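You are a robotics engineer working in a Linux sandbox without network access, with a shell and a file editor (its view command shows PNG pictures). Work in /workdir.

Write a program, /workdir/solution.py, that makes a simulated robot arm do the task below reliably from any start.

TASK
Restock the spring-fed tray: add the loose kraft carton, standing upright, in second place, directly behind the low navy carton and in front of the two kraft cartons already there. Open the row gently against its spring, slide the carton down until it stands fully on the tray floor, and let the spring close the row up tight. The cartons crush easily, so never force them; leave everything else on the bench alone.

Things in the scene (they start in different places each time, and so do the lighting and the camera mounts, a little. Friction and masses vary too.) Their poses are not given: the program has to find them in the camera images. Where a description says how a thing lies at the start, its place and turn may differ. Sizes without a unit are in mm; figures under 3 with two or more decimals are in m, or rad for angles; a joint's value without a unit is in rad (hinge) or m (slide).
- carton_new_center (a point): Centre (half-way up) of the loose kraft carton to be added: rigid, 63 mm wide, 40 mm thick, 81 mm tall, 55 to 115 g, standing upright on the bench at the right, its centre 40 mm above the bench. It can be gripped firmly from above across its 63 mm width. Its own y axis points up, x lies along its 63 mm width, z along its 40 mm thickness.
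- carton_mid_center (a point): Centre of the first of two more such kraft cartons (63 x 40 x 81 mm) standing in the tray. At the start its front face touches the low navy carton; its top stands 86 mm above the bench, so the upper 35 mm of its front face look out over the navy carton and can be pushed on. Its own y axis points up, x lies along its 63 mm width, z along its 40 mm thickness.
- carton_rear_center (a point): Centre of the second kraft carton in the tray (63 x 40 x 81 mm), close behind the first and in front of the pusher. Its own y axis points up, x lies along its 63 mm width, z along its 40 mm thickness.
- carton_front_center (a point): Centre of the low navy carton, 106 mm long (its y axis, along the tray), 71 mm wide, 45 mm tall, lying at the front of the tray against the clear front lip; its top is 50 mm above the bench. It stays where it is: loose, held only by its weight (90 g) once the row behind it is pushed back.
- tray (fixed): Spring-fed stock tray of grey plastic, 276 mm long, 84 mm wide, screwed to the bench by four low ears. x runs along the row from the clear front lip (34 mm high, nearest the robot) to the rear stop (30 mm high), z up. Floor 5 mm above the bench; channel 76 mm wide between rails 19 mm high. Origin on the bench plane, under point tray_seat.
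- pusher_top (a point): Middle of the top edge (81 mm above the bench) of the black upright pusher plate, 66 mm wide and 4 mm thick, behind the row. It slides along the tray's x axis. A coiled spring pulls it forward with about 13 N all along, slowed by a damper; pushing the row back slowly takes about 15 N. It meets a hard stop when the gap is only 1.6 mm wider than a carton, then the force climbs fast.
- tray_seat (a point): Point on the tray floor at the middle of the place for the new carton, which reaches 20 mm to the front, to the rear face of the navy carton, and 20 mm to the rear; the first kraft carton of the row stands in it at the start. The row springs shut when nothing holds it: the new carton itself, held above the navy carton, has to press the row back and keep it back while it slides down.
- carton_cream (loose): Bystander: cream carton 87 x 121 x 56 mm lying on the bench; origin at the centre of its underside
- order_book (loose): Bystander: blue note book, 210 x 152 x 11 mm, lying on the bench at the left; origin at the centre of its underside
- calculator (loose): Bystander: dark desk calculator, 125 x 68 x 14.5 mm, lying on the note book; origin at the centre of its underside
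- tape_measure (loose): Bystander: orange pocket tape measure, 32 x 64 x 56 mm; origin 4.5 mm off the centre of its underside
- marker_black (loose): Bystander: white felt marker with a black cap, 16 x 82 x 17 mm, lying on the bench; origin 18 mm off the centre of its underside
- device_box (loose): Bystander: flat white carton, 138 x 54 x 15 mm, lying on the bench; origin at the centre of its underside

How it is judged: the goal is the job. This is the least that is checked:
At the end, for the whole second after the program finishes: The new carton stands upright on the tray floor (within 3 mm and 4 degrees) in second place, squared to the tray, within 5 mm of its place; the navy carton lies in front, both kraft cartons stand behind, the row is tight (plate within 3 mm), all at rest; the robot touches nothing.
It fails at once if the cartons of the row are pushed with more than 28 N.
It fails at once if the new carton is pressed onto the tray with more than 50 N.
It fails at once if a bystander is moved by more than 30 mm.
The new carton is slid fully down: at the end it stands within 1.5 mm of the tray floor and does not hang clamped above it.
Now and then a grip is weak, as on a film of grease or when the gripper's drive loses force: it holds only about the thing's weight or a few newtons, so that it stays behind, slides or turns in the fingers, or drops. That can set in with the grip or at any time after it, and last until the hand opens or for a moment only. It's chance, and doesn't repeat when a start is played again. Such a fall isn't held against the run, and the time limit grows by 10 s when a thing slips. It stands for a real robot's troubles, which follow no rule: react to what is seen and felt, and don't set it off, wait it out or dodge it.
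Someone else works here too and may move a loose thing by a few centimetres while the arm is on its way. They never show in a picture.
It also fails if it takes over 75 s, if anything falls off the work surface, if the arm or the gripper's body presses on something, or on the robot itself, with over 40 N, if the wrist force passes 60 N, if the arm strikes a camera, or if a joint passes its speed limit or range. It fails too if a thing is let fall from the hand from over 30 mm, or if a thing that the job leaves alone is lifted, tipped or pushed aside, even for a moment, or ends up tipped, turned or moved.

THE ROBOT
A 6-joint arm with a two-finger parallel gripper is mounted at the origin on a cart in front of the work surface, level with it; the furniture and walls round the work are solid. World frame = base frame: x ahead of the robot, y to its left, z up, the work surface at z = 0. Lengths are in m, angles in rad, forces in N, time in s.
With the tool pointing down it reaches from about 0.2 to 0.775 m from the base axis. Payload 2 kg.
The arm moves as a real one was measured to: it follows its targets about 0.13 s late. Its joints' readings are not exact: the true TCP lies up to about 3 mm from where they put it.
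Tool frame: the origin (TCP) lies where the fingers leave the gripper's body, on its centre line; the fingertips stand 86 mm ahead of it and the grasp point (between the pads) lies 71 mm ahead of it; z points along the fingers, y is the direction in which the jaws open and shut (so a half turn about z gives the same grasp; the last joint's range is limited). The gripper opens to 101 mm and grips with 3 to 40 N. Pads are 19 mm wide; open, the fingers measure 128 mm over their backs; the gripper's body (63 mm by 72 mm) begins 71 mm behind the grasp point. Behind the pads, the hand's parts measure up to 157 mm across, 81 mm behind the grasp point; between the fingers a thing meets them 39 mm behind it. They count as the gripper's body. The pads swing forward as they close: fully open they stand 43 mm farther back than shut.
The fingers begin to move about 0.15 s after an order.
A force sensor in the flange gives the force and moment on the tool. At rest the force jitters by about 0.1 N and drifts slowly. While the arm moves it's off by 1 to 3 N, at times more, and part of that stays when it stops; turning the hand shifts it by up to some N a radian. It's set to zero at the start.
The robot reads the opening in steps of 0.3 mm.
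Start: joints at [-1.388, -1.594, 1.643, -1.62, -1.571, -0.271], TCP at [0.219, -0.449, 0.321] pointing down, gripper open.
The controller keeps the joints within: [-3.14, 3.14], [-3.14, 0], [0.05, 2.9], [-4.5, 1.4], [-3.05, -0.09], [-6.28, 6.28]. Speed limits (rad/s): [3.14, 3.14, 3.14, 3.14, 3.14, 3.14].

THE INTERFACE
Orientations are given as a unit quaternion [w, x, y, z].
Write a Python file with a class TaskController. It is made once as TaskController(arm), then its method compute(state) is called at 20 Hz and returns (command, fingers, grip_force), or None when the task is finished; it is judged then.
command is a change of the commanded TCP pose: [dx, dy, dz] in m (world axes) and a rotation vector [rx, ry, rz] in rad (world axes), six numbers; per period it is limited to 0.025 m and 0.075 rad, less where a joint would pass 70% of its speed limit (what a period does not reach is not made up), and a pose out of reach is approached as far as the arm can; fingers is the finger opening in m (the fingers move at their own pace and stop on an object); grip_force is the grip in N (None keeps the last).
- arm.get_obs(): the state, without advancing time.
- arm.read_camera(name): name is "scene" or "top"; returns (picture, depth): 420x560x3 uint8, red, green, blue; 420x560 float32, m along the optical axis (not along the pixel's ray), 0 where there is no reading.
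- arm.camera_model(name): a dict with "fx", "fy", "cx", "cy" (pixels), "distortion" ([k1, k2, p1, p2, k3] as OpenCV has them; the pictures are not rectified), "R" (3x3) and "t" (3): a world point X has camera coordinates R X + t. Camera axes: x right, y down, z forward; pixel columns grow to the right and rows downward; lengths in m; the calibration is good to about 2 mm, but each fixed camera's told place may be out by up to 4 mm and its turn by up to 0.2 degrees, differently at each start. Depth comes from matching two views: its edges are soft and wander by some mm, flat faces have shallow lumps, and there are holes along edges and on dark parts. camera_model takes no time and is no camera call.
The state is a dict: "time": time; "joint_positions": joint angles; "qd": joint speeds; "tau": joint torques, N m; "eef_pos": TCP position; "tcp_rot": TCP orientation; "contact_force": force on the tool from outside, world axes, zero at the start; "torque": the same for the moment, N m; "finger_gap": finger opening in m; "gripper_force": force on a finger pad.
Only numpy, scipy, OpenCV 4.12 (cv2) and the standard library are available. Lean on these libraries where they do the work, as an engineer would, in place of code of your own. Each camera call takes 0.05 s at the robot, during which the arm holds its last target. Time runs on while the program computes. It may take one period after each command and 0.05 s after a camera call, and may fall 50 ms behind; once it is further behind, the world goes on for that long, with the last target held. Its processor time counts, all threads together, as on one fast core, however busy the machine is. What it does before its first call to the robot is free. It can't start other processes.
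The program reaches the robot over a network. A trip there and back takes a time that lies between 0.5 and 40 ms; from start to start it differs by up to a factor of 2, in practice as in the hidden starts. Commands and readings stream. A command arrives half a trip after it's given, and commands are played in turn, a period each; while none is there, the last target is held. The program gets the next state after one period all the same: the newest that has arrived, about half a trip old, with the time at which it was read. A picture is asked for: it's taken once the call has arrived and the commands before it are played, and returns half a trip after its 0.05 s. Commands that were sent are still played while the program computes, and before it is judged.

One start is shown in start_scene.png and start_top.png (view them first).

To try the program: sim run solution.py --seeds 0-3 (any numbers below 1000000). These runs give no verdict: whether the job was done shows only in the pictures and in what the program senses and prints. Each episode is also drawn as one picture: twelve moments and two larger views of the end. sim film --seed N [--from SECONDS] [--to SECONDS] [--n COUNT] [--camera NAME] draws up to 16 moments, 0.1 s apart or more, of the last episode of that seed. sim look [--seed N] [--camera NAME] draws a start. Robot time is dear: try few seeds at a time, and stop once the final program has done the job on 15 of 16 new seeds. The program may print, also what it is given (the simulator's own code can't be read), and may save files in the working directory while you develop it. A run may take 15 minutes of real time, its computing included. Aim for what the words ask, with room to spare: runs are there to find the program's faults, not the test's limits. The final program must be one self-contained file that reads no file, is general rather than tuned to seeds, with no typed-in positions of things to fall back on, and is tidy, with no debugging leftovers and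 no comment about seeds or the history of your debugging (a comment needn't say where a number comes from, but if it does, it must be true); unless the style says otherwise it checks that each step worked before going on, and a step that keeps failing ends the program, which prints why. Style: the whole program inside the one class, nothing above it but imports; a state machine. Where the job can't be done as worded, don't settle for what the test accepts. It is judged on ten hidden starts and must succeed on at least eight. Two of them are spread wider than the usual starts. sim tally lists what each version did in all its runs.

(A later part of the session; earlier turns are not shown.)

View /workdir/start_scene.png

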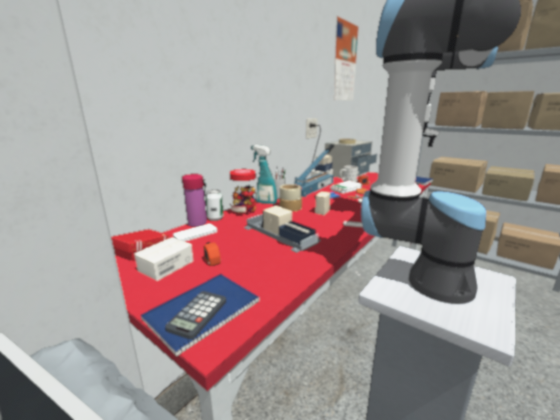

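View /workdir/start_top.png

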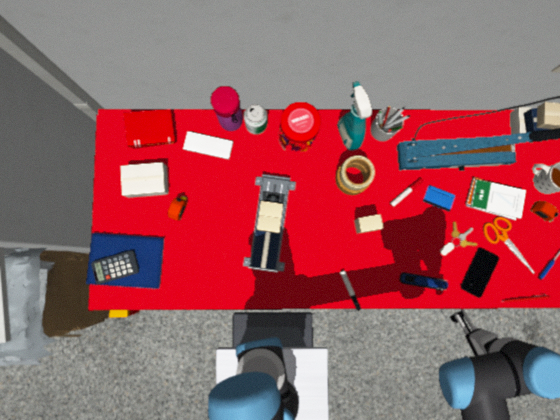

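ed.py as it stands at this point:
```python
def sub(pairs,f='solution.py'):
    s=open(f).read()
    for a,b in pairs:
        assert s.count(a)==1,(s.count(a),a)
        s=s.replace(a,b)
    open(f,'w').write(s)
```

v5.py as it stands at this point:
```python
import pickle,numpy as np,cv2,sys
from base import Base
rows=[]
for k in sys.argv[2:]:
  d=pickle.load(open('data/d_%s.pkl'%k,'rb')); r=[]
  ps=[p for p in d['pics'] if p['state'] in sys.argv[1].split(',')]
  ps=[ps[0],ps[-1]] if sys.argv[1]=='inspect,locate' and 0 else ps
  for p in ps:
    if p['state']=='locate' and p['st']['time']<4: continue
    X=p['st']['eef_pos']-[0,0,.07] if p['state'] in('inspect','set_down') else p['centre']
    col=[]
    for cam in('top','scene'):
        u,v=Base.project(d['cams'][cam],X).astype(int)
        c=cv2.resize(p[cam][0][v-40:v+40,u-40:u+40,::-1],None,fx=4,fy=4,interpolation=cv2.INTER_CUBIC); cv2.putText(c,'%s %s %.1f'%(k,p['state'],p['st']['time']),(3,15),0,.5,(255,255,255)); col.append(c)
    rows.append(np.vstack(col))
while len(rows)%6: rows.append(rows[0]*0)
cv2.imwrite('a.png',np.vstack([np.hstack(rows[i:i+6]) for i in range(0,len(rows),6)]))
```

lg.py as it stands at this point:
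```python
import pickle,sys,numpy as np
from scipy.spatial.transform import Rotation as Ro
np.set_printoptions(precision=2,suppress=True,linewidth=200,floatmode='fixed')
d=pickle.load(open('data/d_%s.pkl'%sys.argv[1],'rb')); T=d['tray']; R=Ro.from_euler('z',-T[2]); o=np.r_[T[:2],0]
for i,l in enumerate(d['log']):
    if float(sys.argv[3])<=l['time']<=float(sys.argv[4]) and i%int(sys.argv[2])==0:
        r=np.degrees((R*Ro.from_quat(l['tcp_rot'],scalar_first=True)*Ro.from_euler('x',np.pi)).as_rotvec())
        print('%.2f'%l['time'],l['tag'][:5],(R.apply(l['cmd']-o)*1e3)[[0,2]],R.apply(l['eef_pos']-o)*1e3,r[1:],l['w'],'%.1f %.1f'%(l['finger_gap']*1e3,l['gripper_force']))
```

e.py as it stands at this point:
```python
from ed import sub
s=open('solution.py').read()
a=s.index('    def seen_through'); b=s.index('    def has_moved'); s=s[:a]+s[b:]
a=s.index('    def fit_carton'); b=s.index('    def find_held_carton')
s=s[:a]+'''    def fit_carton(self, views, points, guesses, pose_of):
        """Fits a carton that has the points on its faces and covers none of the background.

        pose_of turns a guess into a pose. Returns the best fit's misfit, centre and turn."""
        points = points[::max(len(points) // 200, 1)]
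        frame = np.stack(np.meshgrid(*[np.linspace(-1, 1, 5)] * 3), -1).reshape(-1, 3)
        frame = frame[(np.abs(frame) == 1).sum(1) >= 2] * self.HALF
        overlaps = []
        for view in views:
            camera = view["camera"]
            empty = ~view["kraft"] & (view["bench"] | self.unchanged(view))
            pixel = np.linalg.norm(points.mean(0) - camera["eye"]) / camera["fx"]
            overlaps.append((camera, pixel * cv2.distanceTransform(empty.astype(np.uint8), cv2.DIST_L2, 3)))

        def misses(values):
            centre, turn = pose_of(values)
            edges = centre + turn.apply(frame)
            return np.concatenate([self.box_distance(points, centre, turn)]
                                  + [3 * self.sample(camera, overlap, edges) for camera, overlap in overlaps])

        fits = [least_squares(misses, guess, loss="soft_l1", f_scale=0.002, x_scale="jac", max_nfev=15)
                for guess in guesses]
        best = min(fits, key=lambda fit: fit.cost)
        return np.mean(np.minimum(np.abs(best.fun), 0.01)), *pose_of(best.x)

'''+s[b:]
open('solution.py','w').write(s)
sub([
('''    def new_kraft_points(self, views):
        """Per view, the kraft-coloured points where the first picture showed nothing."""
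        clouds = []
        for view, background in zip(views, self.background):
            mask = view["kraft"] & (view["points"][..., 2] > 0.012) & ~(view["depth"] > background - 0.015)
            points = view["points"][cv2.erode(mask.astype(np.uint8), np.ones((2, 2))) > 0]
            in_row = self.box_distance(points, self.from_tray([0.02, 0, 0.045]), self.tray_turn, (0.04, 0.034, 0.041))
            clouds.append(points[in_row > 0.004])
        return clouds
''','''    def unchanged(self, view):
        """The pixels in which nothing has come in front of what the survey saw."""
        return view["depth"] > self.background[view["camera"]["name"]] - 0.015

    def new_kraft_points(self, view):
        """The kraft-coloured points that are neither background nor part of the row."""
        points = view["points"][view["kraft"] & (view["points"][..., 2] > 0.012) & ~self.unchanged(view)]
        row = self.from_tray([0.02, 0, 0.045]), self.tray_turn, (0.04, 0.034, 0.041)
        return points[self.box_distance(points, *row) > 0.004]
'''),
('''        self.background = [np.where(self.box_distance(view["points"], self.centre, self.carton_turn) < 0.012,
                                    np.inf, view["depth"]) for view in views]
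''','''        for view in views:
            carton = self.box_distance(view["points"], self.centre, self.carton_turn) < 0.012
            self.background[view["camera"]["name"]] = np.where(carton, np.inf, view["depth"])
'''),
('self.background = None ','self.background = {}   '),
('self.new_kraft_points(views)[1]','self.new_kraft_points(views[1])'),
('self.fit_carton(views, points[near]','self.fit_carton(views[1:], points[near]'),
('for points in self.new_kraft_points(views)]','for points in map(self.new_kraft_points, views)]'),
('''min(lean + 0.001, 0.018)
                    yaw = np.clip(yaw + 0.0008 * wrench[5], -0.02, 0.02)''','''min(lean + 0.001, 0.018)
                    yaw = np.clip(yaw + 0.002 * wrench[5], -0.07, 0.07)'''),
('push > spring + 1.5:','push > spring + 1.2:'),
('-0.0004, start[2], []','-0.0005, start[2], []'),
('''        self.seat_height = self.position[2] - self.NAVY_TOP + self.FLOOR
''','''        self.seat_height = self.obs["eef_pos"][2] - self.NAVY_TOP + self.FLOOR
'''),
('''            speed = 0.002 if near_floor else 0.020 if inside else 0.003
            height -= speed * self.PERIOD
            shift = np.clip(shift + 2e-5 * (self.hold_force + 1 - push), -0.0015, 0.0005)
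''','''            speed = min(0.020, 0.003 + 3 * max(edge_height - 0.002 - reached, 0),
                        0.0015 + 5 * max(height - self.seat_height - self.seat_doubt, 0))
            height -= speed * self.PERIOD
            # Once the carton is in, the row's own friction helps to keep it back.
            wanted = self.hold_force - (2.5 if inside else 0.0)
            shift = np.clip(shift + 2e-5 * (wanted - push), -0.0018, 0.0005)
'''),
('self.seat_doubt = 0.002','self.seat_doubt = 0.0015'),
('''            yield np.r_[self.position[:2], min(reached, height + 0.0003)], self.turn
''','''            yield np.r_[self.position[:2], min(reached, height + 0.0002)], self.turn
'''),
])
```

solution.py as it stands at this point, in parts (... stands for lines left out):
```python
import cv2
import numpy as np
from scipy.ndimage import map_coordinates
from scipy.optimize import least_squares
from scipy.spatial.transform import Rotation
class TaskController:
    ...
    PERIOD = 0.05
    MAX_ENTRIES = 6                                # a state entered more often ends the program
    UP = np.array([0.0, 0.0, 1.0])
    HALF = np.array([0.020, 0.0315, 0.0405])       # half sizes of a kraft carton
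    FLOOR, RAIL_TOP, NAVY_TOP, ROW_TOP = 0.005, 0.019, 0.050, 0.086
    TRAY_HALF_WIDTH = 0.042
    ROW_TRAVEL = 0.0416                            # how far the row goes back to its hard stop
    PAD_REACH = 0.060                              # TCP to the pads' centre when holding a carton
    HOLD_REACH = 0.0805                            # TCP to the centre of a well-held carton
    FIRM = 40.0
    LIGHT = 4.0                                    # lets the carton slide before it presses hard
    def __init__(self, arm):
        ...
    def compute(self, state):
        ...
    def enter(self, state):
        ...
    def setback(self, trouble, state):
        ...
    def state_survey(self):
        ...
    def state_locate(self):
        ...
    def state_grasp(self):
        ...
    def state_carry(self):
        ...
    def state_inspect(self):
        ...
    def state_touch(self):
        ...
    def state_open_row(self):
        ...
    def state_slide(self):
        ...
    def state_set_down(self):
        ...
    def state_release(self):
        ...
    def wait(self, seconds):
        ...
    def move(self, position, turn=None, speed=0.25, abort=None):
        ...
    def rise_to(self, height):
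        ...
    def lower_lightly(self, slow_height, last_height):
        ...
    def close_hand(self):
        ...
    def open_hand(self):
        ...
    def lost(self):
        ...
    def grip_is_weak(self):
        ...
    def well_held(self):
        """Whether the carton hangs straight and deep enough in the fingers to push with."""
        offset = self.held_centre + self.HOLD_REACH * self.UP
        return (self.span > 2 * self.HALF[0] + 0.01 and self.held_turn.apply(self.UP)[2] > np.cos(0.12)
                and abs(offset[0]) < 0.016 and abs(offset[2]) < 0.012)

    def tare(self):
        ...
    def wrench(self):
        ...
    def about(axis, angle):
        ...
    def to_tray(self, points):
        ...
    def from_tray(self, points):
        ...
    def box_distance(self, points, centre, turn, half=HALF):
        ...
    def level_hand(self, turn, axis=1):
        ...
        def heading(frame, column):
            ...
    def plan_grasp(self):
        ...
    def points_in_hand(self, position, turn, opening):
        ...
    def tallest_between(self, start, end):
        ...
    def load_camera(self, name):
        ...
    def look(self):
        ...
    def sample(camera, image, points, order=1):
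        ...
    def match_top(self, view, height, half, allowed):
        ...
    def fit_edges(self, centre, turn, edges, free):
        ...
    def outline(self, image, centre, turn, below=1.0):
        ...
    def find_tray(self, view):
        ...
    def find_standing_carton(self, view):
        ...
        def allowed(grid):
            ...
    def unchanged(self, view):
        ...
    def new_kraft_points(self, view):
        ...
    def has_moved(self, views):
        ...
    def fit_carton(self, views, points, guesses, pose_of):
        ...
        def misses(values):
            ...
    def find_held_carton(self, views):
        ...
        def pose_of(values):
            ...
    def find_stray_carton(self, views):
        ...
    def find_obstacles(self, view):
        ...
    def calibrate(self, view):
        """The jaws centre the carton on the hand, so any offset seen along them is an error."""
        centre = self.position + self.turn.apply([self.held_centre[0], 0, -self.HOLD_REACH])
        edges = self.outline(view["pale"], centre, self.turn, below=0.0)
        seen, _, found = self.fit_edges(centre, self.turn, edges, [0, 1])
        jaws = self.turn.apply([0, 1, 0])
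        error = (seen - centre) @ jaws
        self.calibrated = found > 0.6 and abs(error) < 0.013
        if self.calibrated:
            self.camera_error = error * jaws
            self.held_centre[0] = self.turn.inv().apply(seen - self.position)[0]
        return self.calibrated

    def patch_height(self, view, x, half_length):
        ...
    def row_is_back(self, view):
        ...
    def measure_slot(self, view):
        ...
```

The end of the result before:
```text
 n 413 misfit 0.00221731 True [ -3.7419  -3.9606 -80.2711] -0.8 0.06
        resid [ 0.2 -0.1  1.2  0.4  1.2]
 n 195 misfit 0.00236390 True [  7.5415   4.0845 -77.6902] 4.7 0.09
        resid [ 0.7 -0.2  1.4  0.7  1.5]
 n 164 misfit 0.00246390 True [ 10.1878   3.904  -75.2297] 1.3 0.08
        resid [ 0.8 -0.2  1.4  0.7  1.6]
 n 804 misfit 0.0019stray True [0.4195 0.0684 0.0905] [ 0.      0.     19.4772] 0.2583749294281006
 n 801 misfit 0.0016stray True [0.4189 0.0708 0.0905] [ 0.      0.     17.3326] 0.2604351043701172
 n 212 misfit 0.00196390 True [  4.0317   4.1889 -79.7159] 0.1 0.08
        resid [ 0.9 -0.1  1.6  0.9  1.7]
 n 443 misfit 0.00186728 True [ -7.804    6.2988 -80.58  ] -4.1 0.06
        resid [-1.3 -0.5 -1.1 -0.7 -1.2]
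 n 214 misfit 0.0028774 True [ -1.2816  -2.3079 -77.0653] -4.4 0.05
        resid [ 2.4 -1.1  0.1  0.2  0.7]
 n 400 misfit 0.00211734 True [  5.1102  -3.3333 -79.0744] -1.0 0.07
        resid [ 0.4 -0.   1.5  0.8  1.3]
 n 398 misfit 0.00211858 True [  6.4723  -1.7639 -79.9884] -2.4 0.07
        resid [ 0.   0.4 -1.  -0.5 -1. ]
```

```bash
cd /workdir; cat > e.py <<'E'
from ed import sub
sub([
('self.outline(view["pale"], centre, self.turn, below','self.outline(view["green"], centre, self.turn, below'),
('np.cos(0.12)','np.cos(0.15)'),
('3 * max(edge_height - 0.002 - reached, 0)','8 * max(edge_height - 0.005 - reached, 0)'),
])
E
python3 e.py
cat > faults.json <<'E'
{"1731":{"state":"open_row","after":2.5,"dur":100,"kind":"weak"},
"6390":{"state":"open_row","after":3.6,"dur":0.5,"kind":"weak"},
"6728":{"state":"slide","after":3.8,"dur":100,"kind":"weak"},
"774":{"state":"carry","after":1.5,"dur":0.5,"kind":"drop"},
"1734":{"state":"slide","after":0.3,"dur":100,"kind":"weak"},
"1858":{"state":"inspect","after":0.0,"dur":0.5,"kind":"drop"},
"29786":{"state":"open_row","after":0.0,"dur":100,"kind":"weak"},
"24530":{"state":"open_row","after":2.8,"dur":0.5,"kind":"drop"}, "limit":80}
E
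sim run dev.py --seeds 0-7
```

```text
seed 0: ran (42.79 s, 0.69 s of it while the program computed)
  peaks (forces smoothed over 0.04 s; joint_speed as a share of its limit): {'wrist_N': 24.31, 'joint_speed': 0.54}
  printed:
    key 1731 {'state': 'open_row', 'after': 2.5, 'dur': 100, 'kind': 'weak'}
    14.5 s, open_row: the carton gave way in the fingers
    Done: the carton stands in second place and the row is closed.
    survey@0.0 locate@0.0 grasp@2.0 [bench [ 487.9 -390.2   40.5] [61.7  0.   0. ]] carry@5.0 inspect@8.0 touch@8.3 [held [  2.9  -4.2 -79.5] [ 0.  -0.7  0. ] err [ 0.  0. -0.]] open_row@11.9 [seat 126.3] set_down@15.2 [held [  2.9  -4.2 -79.5] [ 0.  -0.7  0. ] err [ 0.  0. -0.]] release@18.7 [z 159.4 hold 16.0 seated False] locate@19.8 grasp@21.1 [astray [453.7  33.9  90.5] [-14.9   0.    0. ]] carry@25.0 touch@25.2 [held [  0.    0.  -80.5] [ 0. -0. -0.] err [ 0.  0. -0.]] open_row@27.4 [seat 125.9] slide@32.3 release@38.6 [z 126.1 hold 16.6 seated True] locate@40.0 [slot rise 0.9 off 0.0] done@41.3
    open_row max push 17.8 press 11.0; slide max push 21.2 press 18.1; 
seed 1: stopped at 24.85 s: the arm or the gripper's body pressed on something with over 40 N (gripper body on carton_new_c0) (24.85 s, 0.37 s of it while the program computed)
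  peaks (forces smoothed over 0.04 s; joint_speed as a share of its limit): {'wrist_N': 18.73, 'joint_speed': 0.38}
  printed:
    key 6390 {'state': 'open_row', 'after': 3.6, 'dur': 0.5, 'kind': 'weak'}
    5.6 s, carry: the carton has left the fingers
    21.6 s, open_row: the carton gave way in the fingers
seed 2: ran (38.5 s, 0.45 s of it while the program computed)
  peaks (forces smoothed over 0.04 s; joint_speed as a share of its limit): {'wrist_N': 28.03, 'joint_speed': 0.25}; upsets: ['carton_new was moved 19 mm at 1.8 s']
  printed:
    key 6728 {'state': 'slide', 'after': 3.8, 'dur': 100, 'kind': 'weak'}
    21.3 s, slide: the carton gave way in the fingers
    23.7 s, locate: the carton is 23 mm high and 0 mm aside in the row
    Done: the carton stands in second place and the row is closed.
    survey@0.0 locate@0.0 grasp@2.6 [bench [ 498.7 -278.4   40.5] [21.5  0.   0. ]] carry@5.6 inspect@8.4 touch@8.7 [held [  2.4   6.3 -80.7] [-0.  -1.9 -0. ] err [0.4 1.6 0. ]] open_row@12.4 [seat 126.3] slide@17.4 release@21.3 [z 150.4 hold 15.8 seated False] locate@22.4 [slot rise 23.3 off 0.4] grasp@23.7 [slot [470.1 108.   68.8] [-14.3   0.    0. ]] open_row@27.1 [seat 126.0] slide@28.2 release@34.3 [z 123.9 hold 15.8 seated True] locate@35.7 [slot rise 0.0 off 0.9] done@37.0
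    open_row max push 16.8 press 8.9; slide max push 20.6 press 16.1; 
seed 3: stopped at 25.25 s: the arm or the gripper's body pressed on something with over 40 N (arm wrist2 on candy_jar_c0) (25.25 s, 0.58 s of it while the program computed)
  peaks (forces smoothed over 0.04 s; joint_speed as a share of its limit): {'wrist_N': 9.44, 'joint_speed': 0.5}; upsets: ['carton_new was moved 25 mm at 1.0 s']
  printed:
    key 774 {'state': 'carry', 'after': 1.5, 'dur': 0.5, 'kind': 'drop'}
    7.3 s, carry: the carton has left the fingers
    19.0 s, inspect: the carton is not straight in the fingers
seed 4: stopped at 38.56 s: the arm or the gripper's body pressed on something with over 40 N (38.56 s, 0.58 s of it while the program computed)
  peaks (forces smoothed over 0.04 s; joint_speed as a share of its limit): {'wrist_N': 20.14, 'joint_speed': 0.7}
  printed:
    key 1734 {'state': 'slide', 'after': 0.3, 'dur': 100, 'kind': 'weak'}
    6.0 s, carry: the carton has left the fingers
    16.9 s, touch: the carton has slid in the fingers
    33.6 s, slide: the carton gave way in the fingers
seed 5: stopped at 46.95 s: the force at the wrist passed 60 N (46.95 s, 0.73 s of it while the program computed)
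  peaks (forces smoothed over 0.04 s; joint_speed as a share of its limit): {'wrist_N': 62.16, 'joint_speed': 0.69}
  printed:
    key 1858 {'state': 'inspect', 'after': 0.0, 'dur': 0.5, 'kind': 'drop'}
    10.0 s, inspect: the carton is not straight in the fingers
    10.4 s, set_down: the carton is not in the fingers
    19.7 s, inspect: the carton is not straight in the fingers
seed 6: ran (40.03 s, 0.5 s of it while the program computed)
  peaks (forces smoothed over 0.04 s; joint_speed as a share of its limit): {'wrist_N': 23.63, 'joint_speed': 0.25}
  printed:
    key 29786 {'state': 'open_row', 'after': 0.0, 'dur': 100, 'kind': 'weak'}
    12.7 s, open_row: the row was not felt
    Done: the carton stands in second place and the row is closed.
    survey@0.0 locate@0.0 grasp@2.0 [bench [ 489.7 -359.6   40.5] [-11.6   0.    0. ]] carry@5.1 inspect@7.5 touch@7.8 [held [ -0.1  -3.6 -80. ] [0.  0.8 0. ] err [-0.3 -3.4  0. ]] open_row@11.4 [seat 126.6] set_down@13.1 [held [ -0.1  -3.6 -80. ] [0.  0.8 0. ] err [-0.3 -3.4  0. ]] release@15.8 [z 171.1 hold 16.0 seated False] locate@16.9 grasp@18.2 [astray [435.2  -1.3  90.5] [-2.9  0.   0. ]] carry@21.9 touch@22.1 [held [ -0.   -0.  -80.5] [-0.  0. -0.] err [-0.3 -3.4  0. ]] open_row@24.4 [seat 125.7] slide@29.5 release@35.8 [z 126.0 hold 16.9 seated True] locate@37.3 [slot rise 0.0 off -4.2] done@38.6
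    open_row max push 17.7 press 11.3; slide max push 19.8 press 17.6; 
seed 7: ran (43.35 s, 0.62 s of it while the program computed)
  peaks (forces smoothed over 0.04 s; joint_speed as a share of its limit): {'wrist_N': 26.72, 'joint_speed': 0.33}
  printed:
    key 24530 {'state': 'open_row', 'after': 2.8, 'dur': 0.5, 'kind': 'drop'}
    15.5 s, open_row: the carton gave way in the fingers
    Done: the carton stands in second place and the row is closed.
    survey@0.0 locate@0.0 grasp@3.2 [bench [ 542.3 -228.    40.5] [51.  0.  0.]] carry@6.3 inspect@8.5 touch@8.8 [held [  3.2   2.2 -77.8] [ 0.  -3.7  0. ] err [-0.1 -0.7  0. ]] open_row@12.5 [seat 126.3] set_down@16.3 [held [  3.2   2.2 -77.8] [ 0.  -3.7  0. ] err [-0.1 -0.7  0. ]] release@19.4 [z 175.8 hold 16.0 seated False] locate@20.5 grasp@21.8 [astray [438.5  65.4  90.5] [-3.7  0.   0. ]] carry@25.5 touch@25.7 [held [  0.   -0.  -80.5] [-0. -0.  0.] err [-0.1 -0.7  0. ]] open_row@27.9 [seat 125.8] slide@33.5 release@39.3 [z 126.3 hold 16.7 seated True] locate@40.6 [slot rise 2.8 off -0.8] done@41.9
    open_row max push 17.8 press 9.5; slide max push 20.2 press 18.1; 
seed 0 drawn, picture: /workdir/pics/film_29_0.png
seed 1 drawn, picture: /workdir/pics/film_29_1.png
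seed 2 drawn, picture: /workdir/pics/film_29_2.png
seed 3 drawn, picture: /workdir/pics/film_29_3.png
seed 4 drawn, picture: /workdir/pics/film_29_4.png
seed 5 drawn, picture: /workdir/pics/film_29_5.png
seed 6 drawn, picture: /workdir/pics/film_29_6.png
seed 7 drawn, picture: /workdir/pics/film_29_7.png
8 run
```

```bash
cd /workdir; sim film --seed 1 --from 20.5 --to 24.9 --n 12; sim film --seed 3 --from 6.5 --to 25.3 --n 16; sim film --seed 4 --from 32.5 --to 38.6 --n 12; sim film --seed 5 --from 9 --to 47 --n 16
```

```text
picture: /workdir/pics/part_0_1.png
picture: /workdir/pics/part_1_3.png
picture: /workdir/pics/part_2_4.png
picture: /workdir/pics/part_3_5.png
```

View /workdir/pics/part_0_1.png

View /workdir/pics/part_1_3.png

View /workdir/pics/part_2_4.png

View /workdir/pics/part_3_5.png

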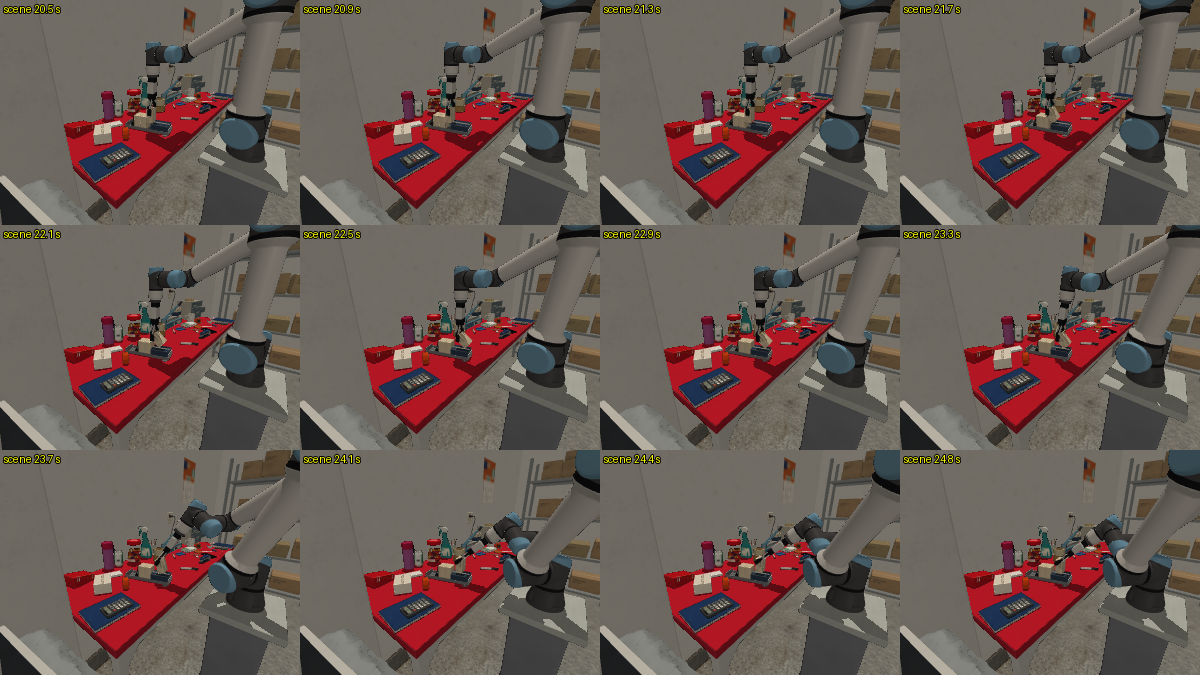

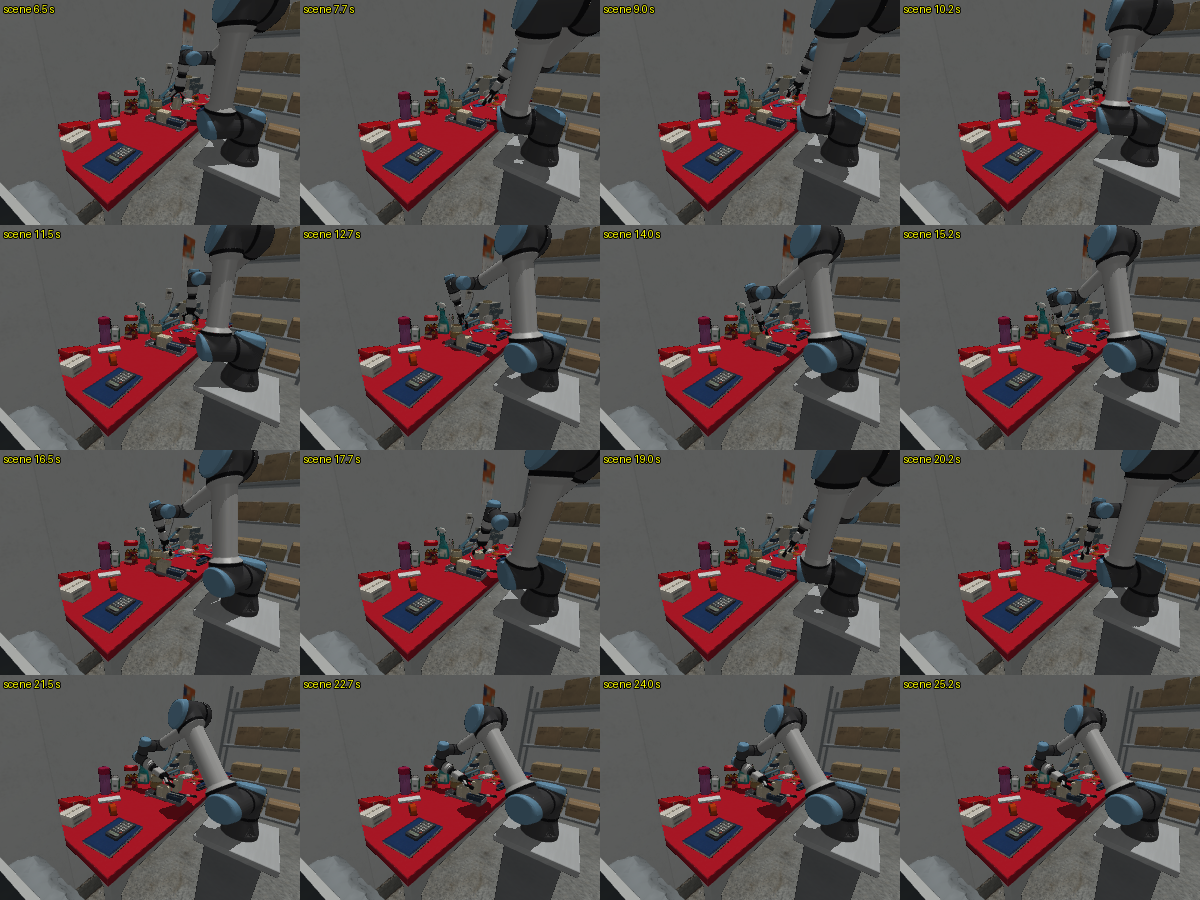

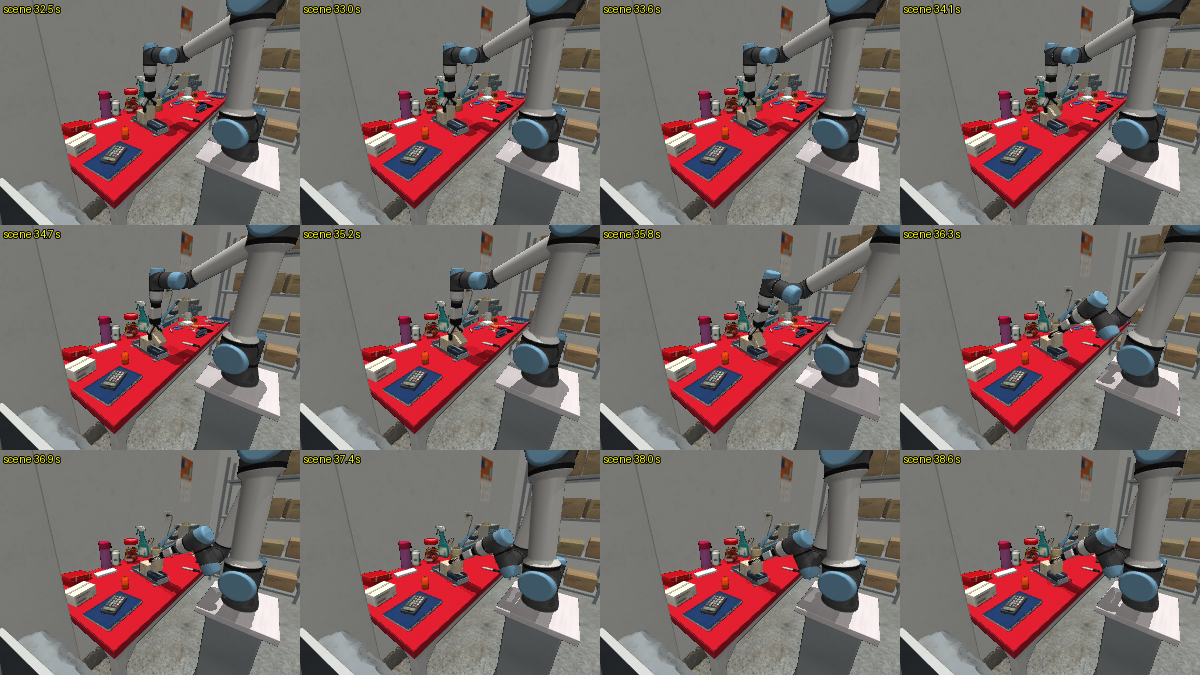

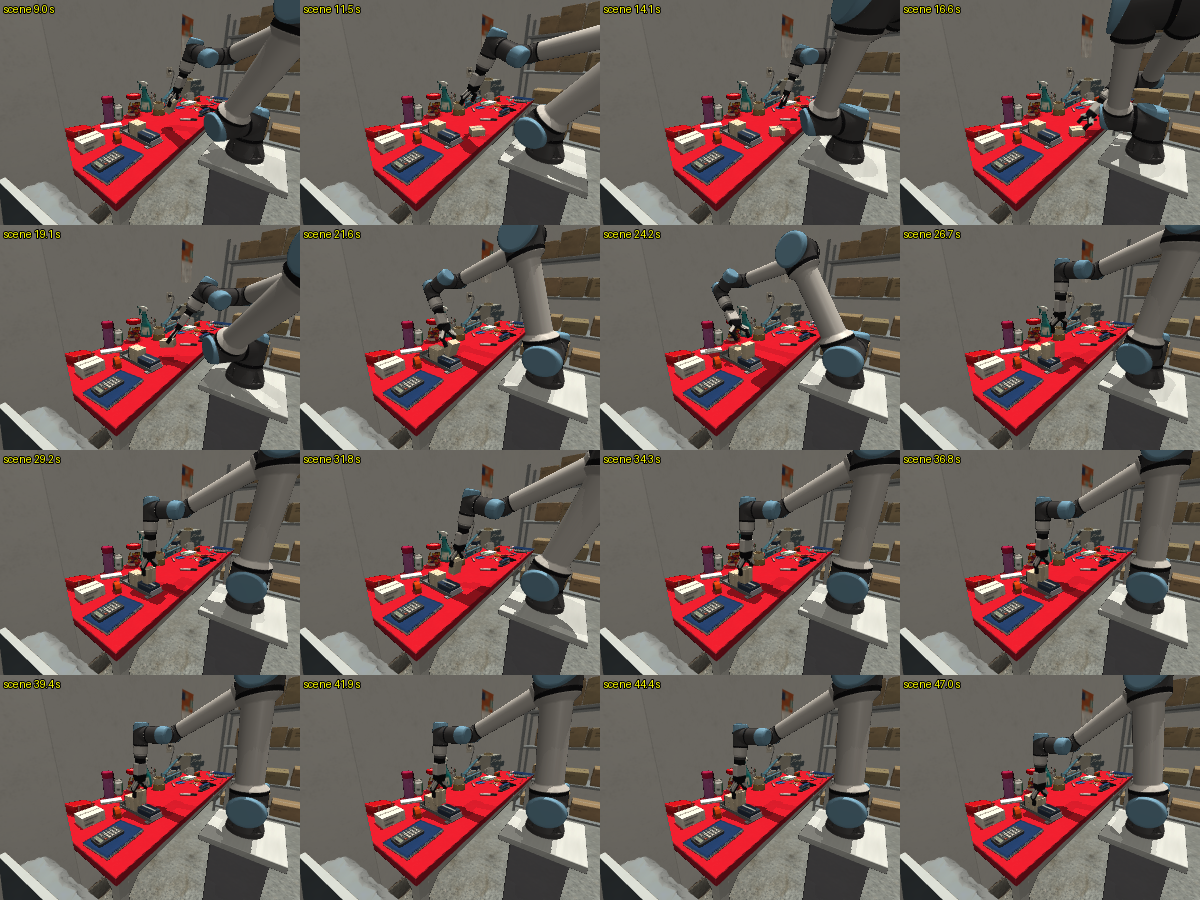

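```bash
cd /workdir; python3 v5.py inspect,locate 29786 24530; sim film --seed 5 --from 45 --to 47 --n 4 --camera top; cat > fk.py <<'E'
import pickle,numpy as np
from scipy.spatial.transform import Rotation as Ro
def fk(q):
    T=np.diag([-1.,-1,1,1]); out=[]
    for t,d,a,al in zip(q,(.1625,0,0,.1333,.0997,.0996),(0,-.425,-.3922,0,0,0),(np.pi/2,0,0,np.pi/2,-np.pi/2,0)):
        c,s,ca,sa=np.cos(t),np.sin(t),np.cos(al),np.sin(al)
        T=T@np.array([[c,-s*ca,s*sa,a*c],[s,c*ca,-c*sa,a*s],[0,sa,ca,d],[0,0,0,1]]); out.append(T)
    return out
if __name__=='__main__':
  d=pickle.load(open('data/d_1731.pkl','rb'))
  for l in d['log'][::45]:
    T=fk(l['joint_positions']); print(l['tag'],(l['eef_pos']-T[5][:3,3]).round(4),T[5][:3,2].round(3),T[4][:3,3].round(3),l['joint_positions'].round(2))
E
python3 fk.py; python3 lg.py 29786 12 22 36
```

View /workdir/a.png

```text
picture: /workdir/pics/part_4_5.png
survey [ 0.0007  0.     -0.1472] [-0. -0. -1.] [ 0.218 -0.449  0.568] [-1.39 -1.59  1.64 -1.62 -1.57 -0.27]
grasp [ 0.0006  0.0003 -0.1471] [-0.  0. -1.] [ 0.488 -0.429  0.433] [-0.93 -1.18  1.49 -1.89 -1.57  1.14]
carry [ 0.0006  0.0004 -0.1471] [-0.  0. -1.] [ 0.487 -0.391  0.368] [-0.89 -1.17  1.67 -2.06 -1.57  1.17]
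carry [ 0.0453 -0.0253 -0.1377] [ 0.303 -0.175 -0.937] [ 0.329 -0.099  0.418] [-0.69 -1.86  2.36 -2.42 -1.51  0.07]
touch [ 0.0004  0.0006 -0.1471] [ 0.001 -0.    -1.   ] [0.462 0.034 0.44 ] [-0.22 -1.62  2.   -1.96 -1.57  0.08]
open_row [ 0.0003  0.0007 -0.1471] [-0.  0. -1.] [0.462 0.034 0.421] [-0.22 -1.6   2.03 -2.01 -1.57  0.08]
open_row [ 2.100e-03  1.000e-04 -1.471e-01] [ 0.013 -0.004 -1.   ] [0.494 0.024 0.42 ] [-0.22 -1.52  1.96 -2.03 -1.57  0.06]
set_down [ 0.0877 -0.0262 -0.1151] [ 0.593 -0.182 -0.785] [0.283 0.089 0.371] [-0.16 -1.81  2.56 -2.98 -1.66  0.11]
release [ 0.0916 -0.0274 -0.1117] [ 0.619 -0.19  -0.762] [0.275 0.091 0.347] [-0.16 -1.74  2.61 -3.14 -1.66  0.11]
grasp [ 0.0005  0.0005 -0.1472] [ 0. -0. -1.] [ 0.452 -0.155  0.497] [-0.61 -1.62  1.86 -1.8  -1.57 -0.32]
grasp [ 0.0003  0.0007 -0.1471] [-0.  0. -1.] [0.453 0.033 0.424] [-0.22 -1.62  2.05 -2.   -1.57  0.04]
touch [ 0.0002  0.0007 -0.1471] [-0.  0. -1.] [0.465 0.033 0.42 ] [-0.22 -1.59  2.03 -2.01 -1.57  0.08]
open_row [ 0.0013  0.0004 -0.1471] [ 0.007 -0.002 -1.   ] [0.482 0.028 0.42 ] [-0.22 -1.55  1.99 -2.02 -1.57  0.06]
open_row [ 0.0021  0.0002 -0.1471] [ 0.012 -0.003 -1.   ] [0.507 0.02  0.42 ] [-0.23 -1.49  1.93 -2.02 -1.57  0.05]
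slide [ 2.300e-03  1.000e-04 -1.471e-01] [ 0.014 -0.004 -1.   ] [0.508 0.019 0.418] [-0.23 -1.48  1.93 -2.03 -1.57  0.05]
slide [ 2.400e-03  1.000e-04 -1.471e-01] [ 0.014 -0.004 -1.   ] [0.508 0.019 0.411] [-0.23 -1.48  1.94 -2.05 -1.57  0.05]
slide [ 2.300e-03  1.000e-04 -1.471e-01] [ 0.014 -0.004 -1.   ] [0.508 0.019 0.373] [-0.23 -1.43  2.   -2.15 -1.57  0.05]
release [ 2.800e-03 -1.000e-04 -1.471e-01] [ 0.017 -0.005 -1.   ] [0.507 0.019 0.436] [-0.23 -1.5   1.9  -1.99 -1.57  0.05]
22.56 touch [-52.00 179.00] [-53.01   3.47 178.98] [0.00 0.10] [-0.42  0.36 -1.22 -0.00 -0.02 -0.03] 63.2 8.5
23.16 touch [-52.00 173.10] [-52.05   3.47 174.11] [0.01 0.00] [ 0.39 -0.44  0.76 -0.04  0.01  0.03] 63.2 8.5
23.76 touch [-52.00 170.10] [-52.04   3.47 171.04] [0.01 0.00] [ 0.12 -0.93  2.84 -0.06  0.11  0.04] 63.2 7.8
24.36 open_ [-51.10 173.60] [-52.02   3.47 173.33] [0.00 0.00] [0.00 0.00 0.00 0.00 0.00 0.00] 62.4 43.7
24.96 open_ [-40.30 173.60] [-43.91   3.47 173.55] [0.01 0.00] [-0.51  0.17  0.56 -0.01  0.03 -0.02] 62.4 43.7
25.56 open_ [-29.90 173.66] [-34.30   3.66 173.18] [0.19 0.05] [-17.00   1.05  10.91   0.50   5.51   0.37] 62.4 44.2
26.16 open_ [-20.30 173.75] [-24.73   3.49 173.15] [-0.45  0.52] [-16.52   0.80   7.20   0.38   5.24   0.34] 62.4 44.0
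26.76 open_ [ -9.69 173.82] [-14.62   3.28 173.12] [-0.77  0.97] [-16.82   1.00   7.17   0.19   5.50   0.21] 62.4 44.0
27.36 open_ [  1.11 173.82] [ -3.85   3.17 173.12] [-0.76  1.14] [-17.37   0.59   7.04   0.10   5.54  -0.01] 62.4 44.1
27.96 open_ [  3.91 173.82] [  2.18   3.17 173.10] [-0.77  1.13] [-16.43   0.45   5.60   0.08   5.15  -0.00] 62.4 44.1
28.56 open_ [  5.11 173.82] [  3.39   3.18 173.10] [-0.77  1.13] [-16.27   0.77   5.73   0.08   5.16   0.00] 62.4 44.1
29.16 open_ [  6.31 173.82] [  4.58   3.17 173.10] [-0.77  1.13] [-16.33   0.22   4.96   0.08   5.17   0.00] 62.4 44.1
29.76 slide [  6.20 172.92] [  5.05   3.12 172.96] [-0.78  1.13] [-18.26   0.07  10.33   0.07   5.89   0.00] 62.4 44.3
30.36 slide [  5.91 171.12] [  4.82   3.11 171.41] [-0.83  1.13] [-16.88   0.06  11.22   0.05   5.32   0.01] 62.4 44.5
30.96 slide [  5.95 169.32] [  4.81   3.10 169.60] [-0.83  1.13] [-16.90   0.50  11.38   0.03   5.41   0.01] 62.4 44.5
31.56 slide [  5.63 167.52] [  4.73   3.09 167.81] [-0.84  1.13] [-16.14   0.29  10.44   0.02   5.01  -0.01] 62.4 44.4
32.16 slide [  5.59 165.72] [  4.63   3.09 166.02] [-0.86  1.13] [-14.04   0.35   9.04   0.01   4.46   0.01] 62.4 44.3
32.76 slide [  5.59 159.68] [  4.62   3.09 162.80] [-0.85  1.13] [-14.67   0.22   9.89   0.01   4.64   0.01] 62.4 44.3
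33.36 slide [  5.55 147.68] [  4.57   3.09 151.31] [-0.85  1.13] [-14.44  -0.09   9.96  -0.01   4.68   0.03] 62.4 44.3
33.96 slide [  5.50 135.68] [  4.50   3.09 139.29] [-0.84  1.13] [-14.34   0.28  10.48  -0.02   4.66   0.03] 62.4 44.3
34.56 slide [  5.50 127.38] [  4.45   3.09 128.21] [-0.84  1.13] [-14.49   0.49   9.75  -0.01   4.68   0.03] 62.4 44.4
35.16 slide [  5.42 126.40] [  4.41   3.10 126.33] [-0.85  1.13] [-14.27   0.22   9.40   0.00   4.49   0.02] 62.4 44.3
35.76 slide [  5.29 125.96] [  4.38   3.10 125.95] [-0.88  1.13] [-17.40   0.72  16.56   0.19   5.45   0.02] 62.6 44.9
```

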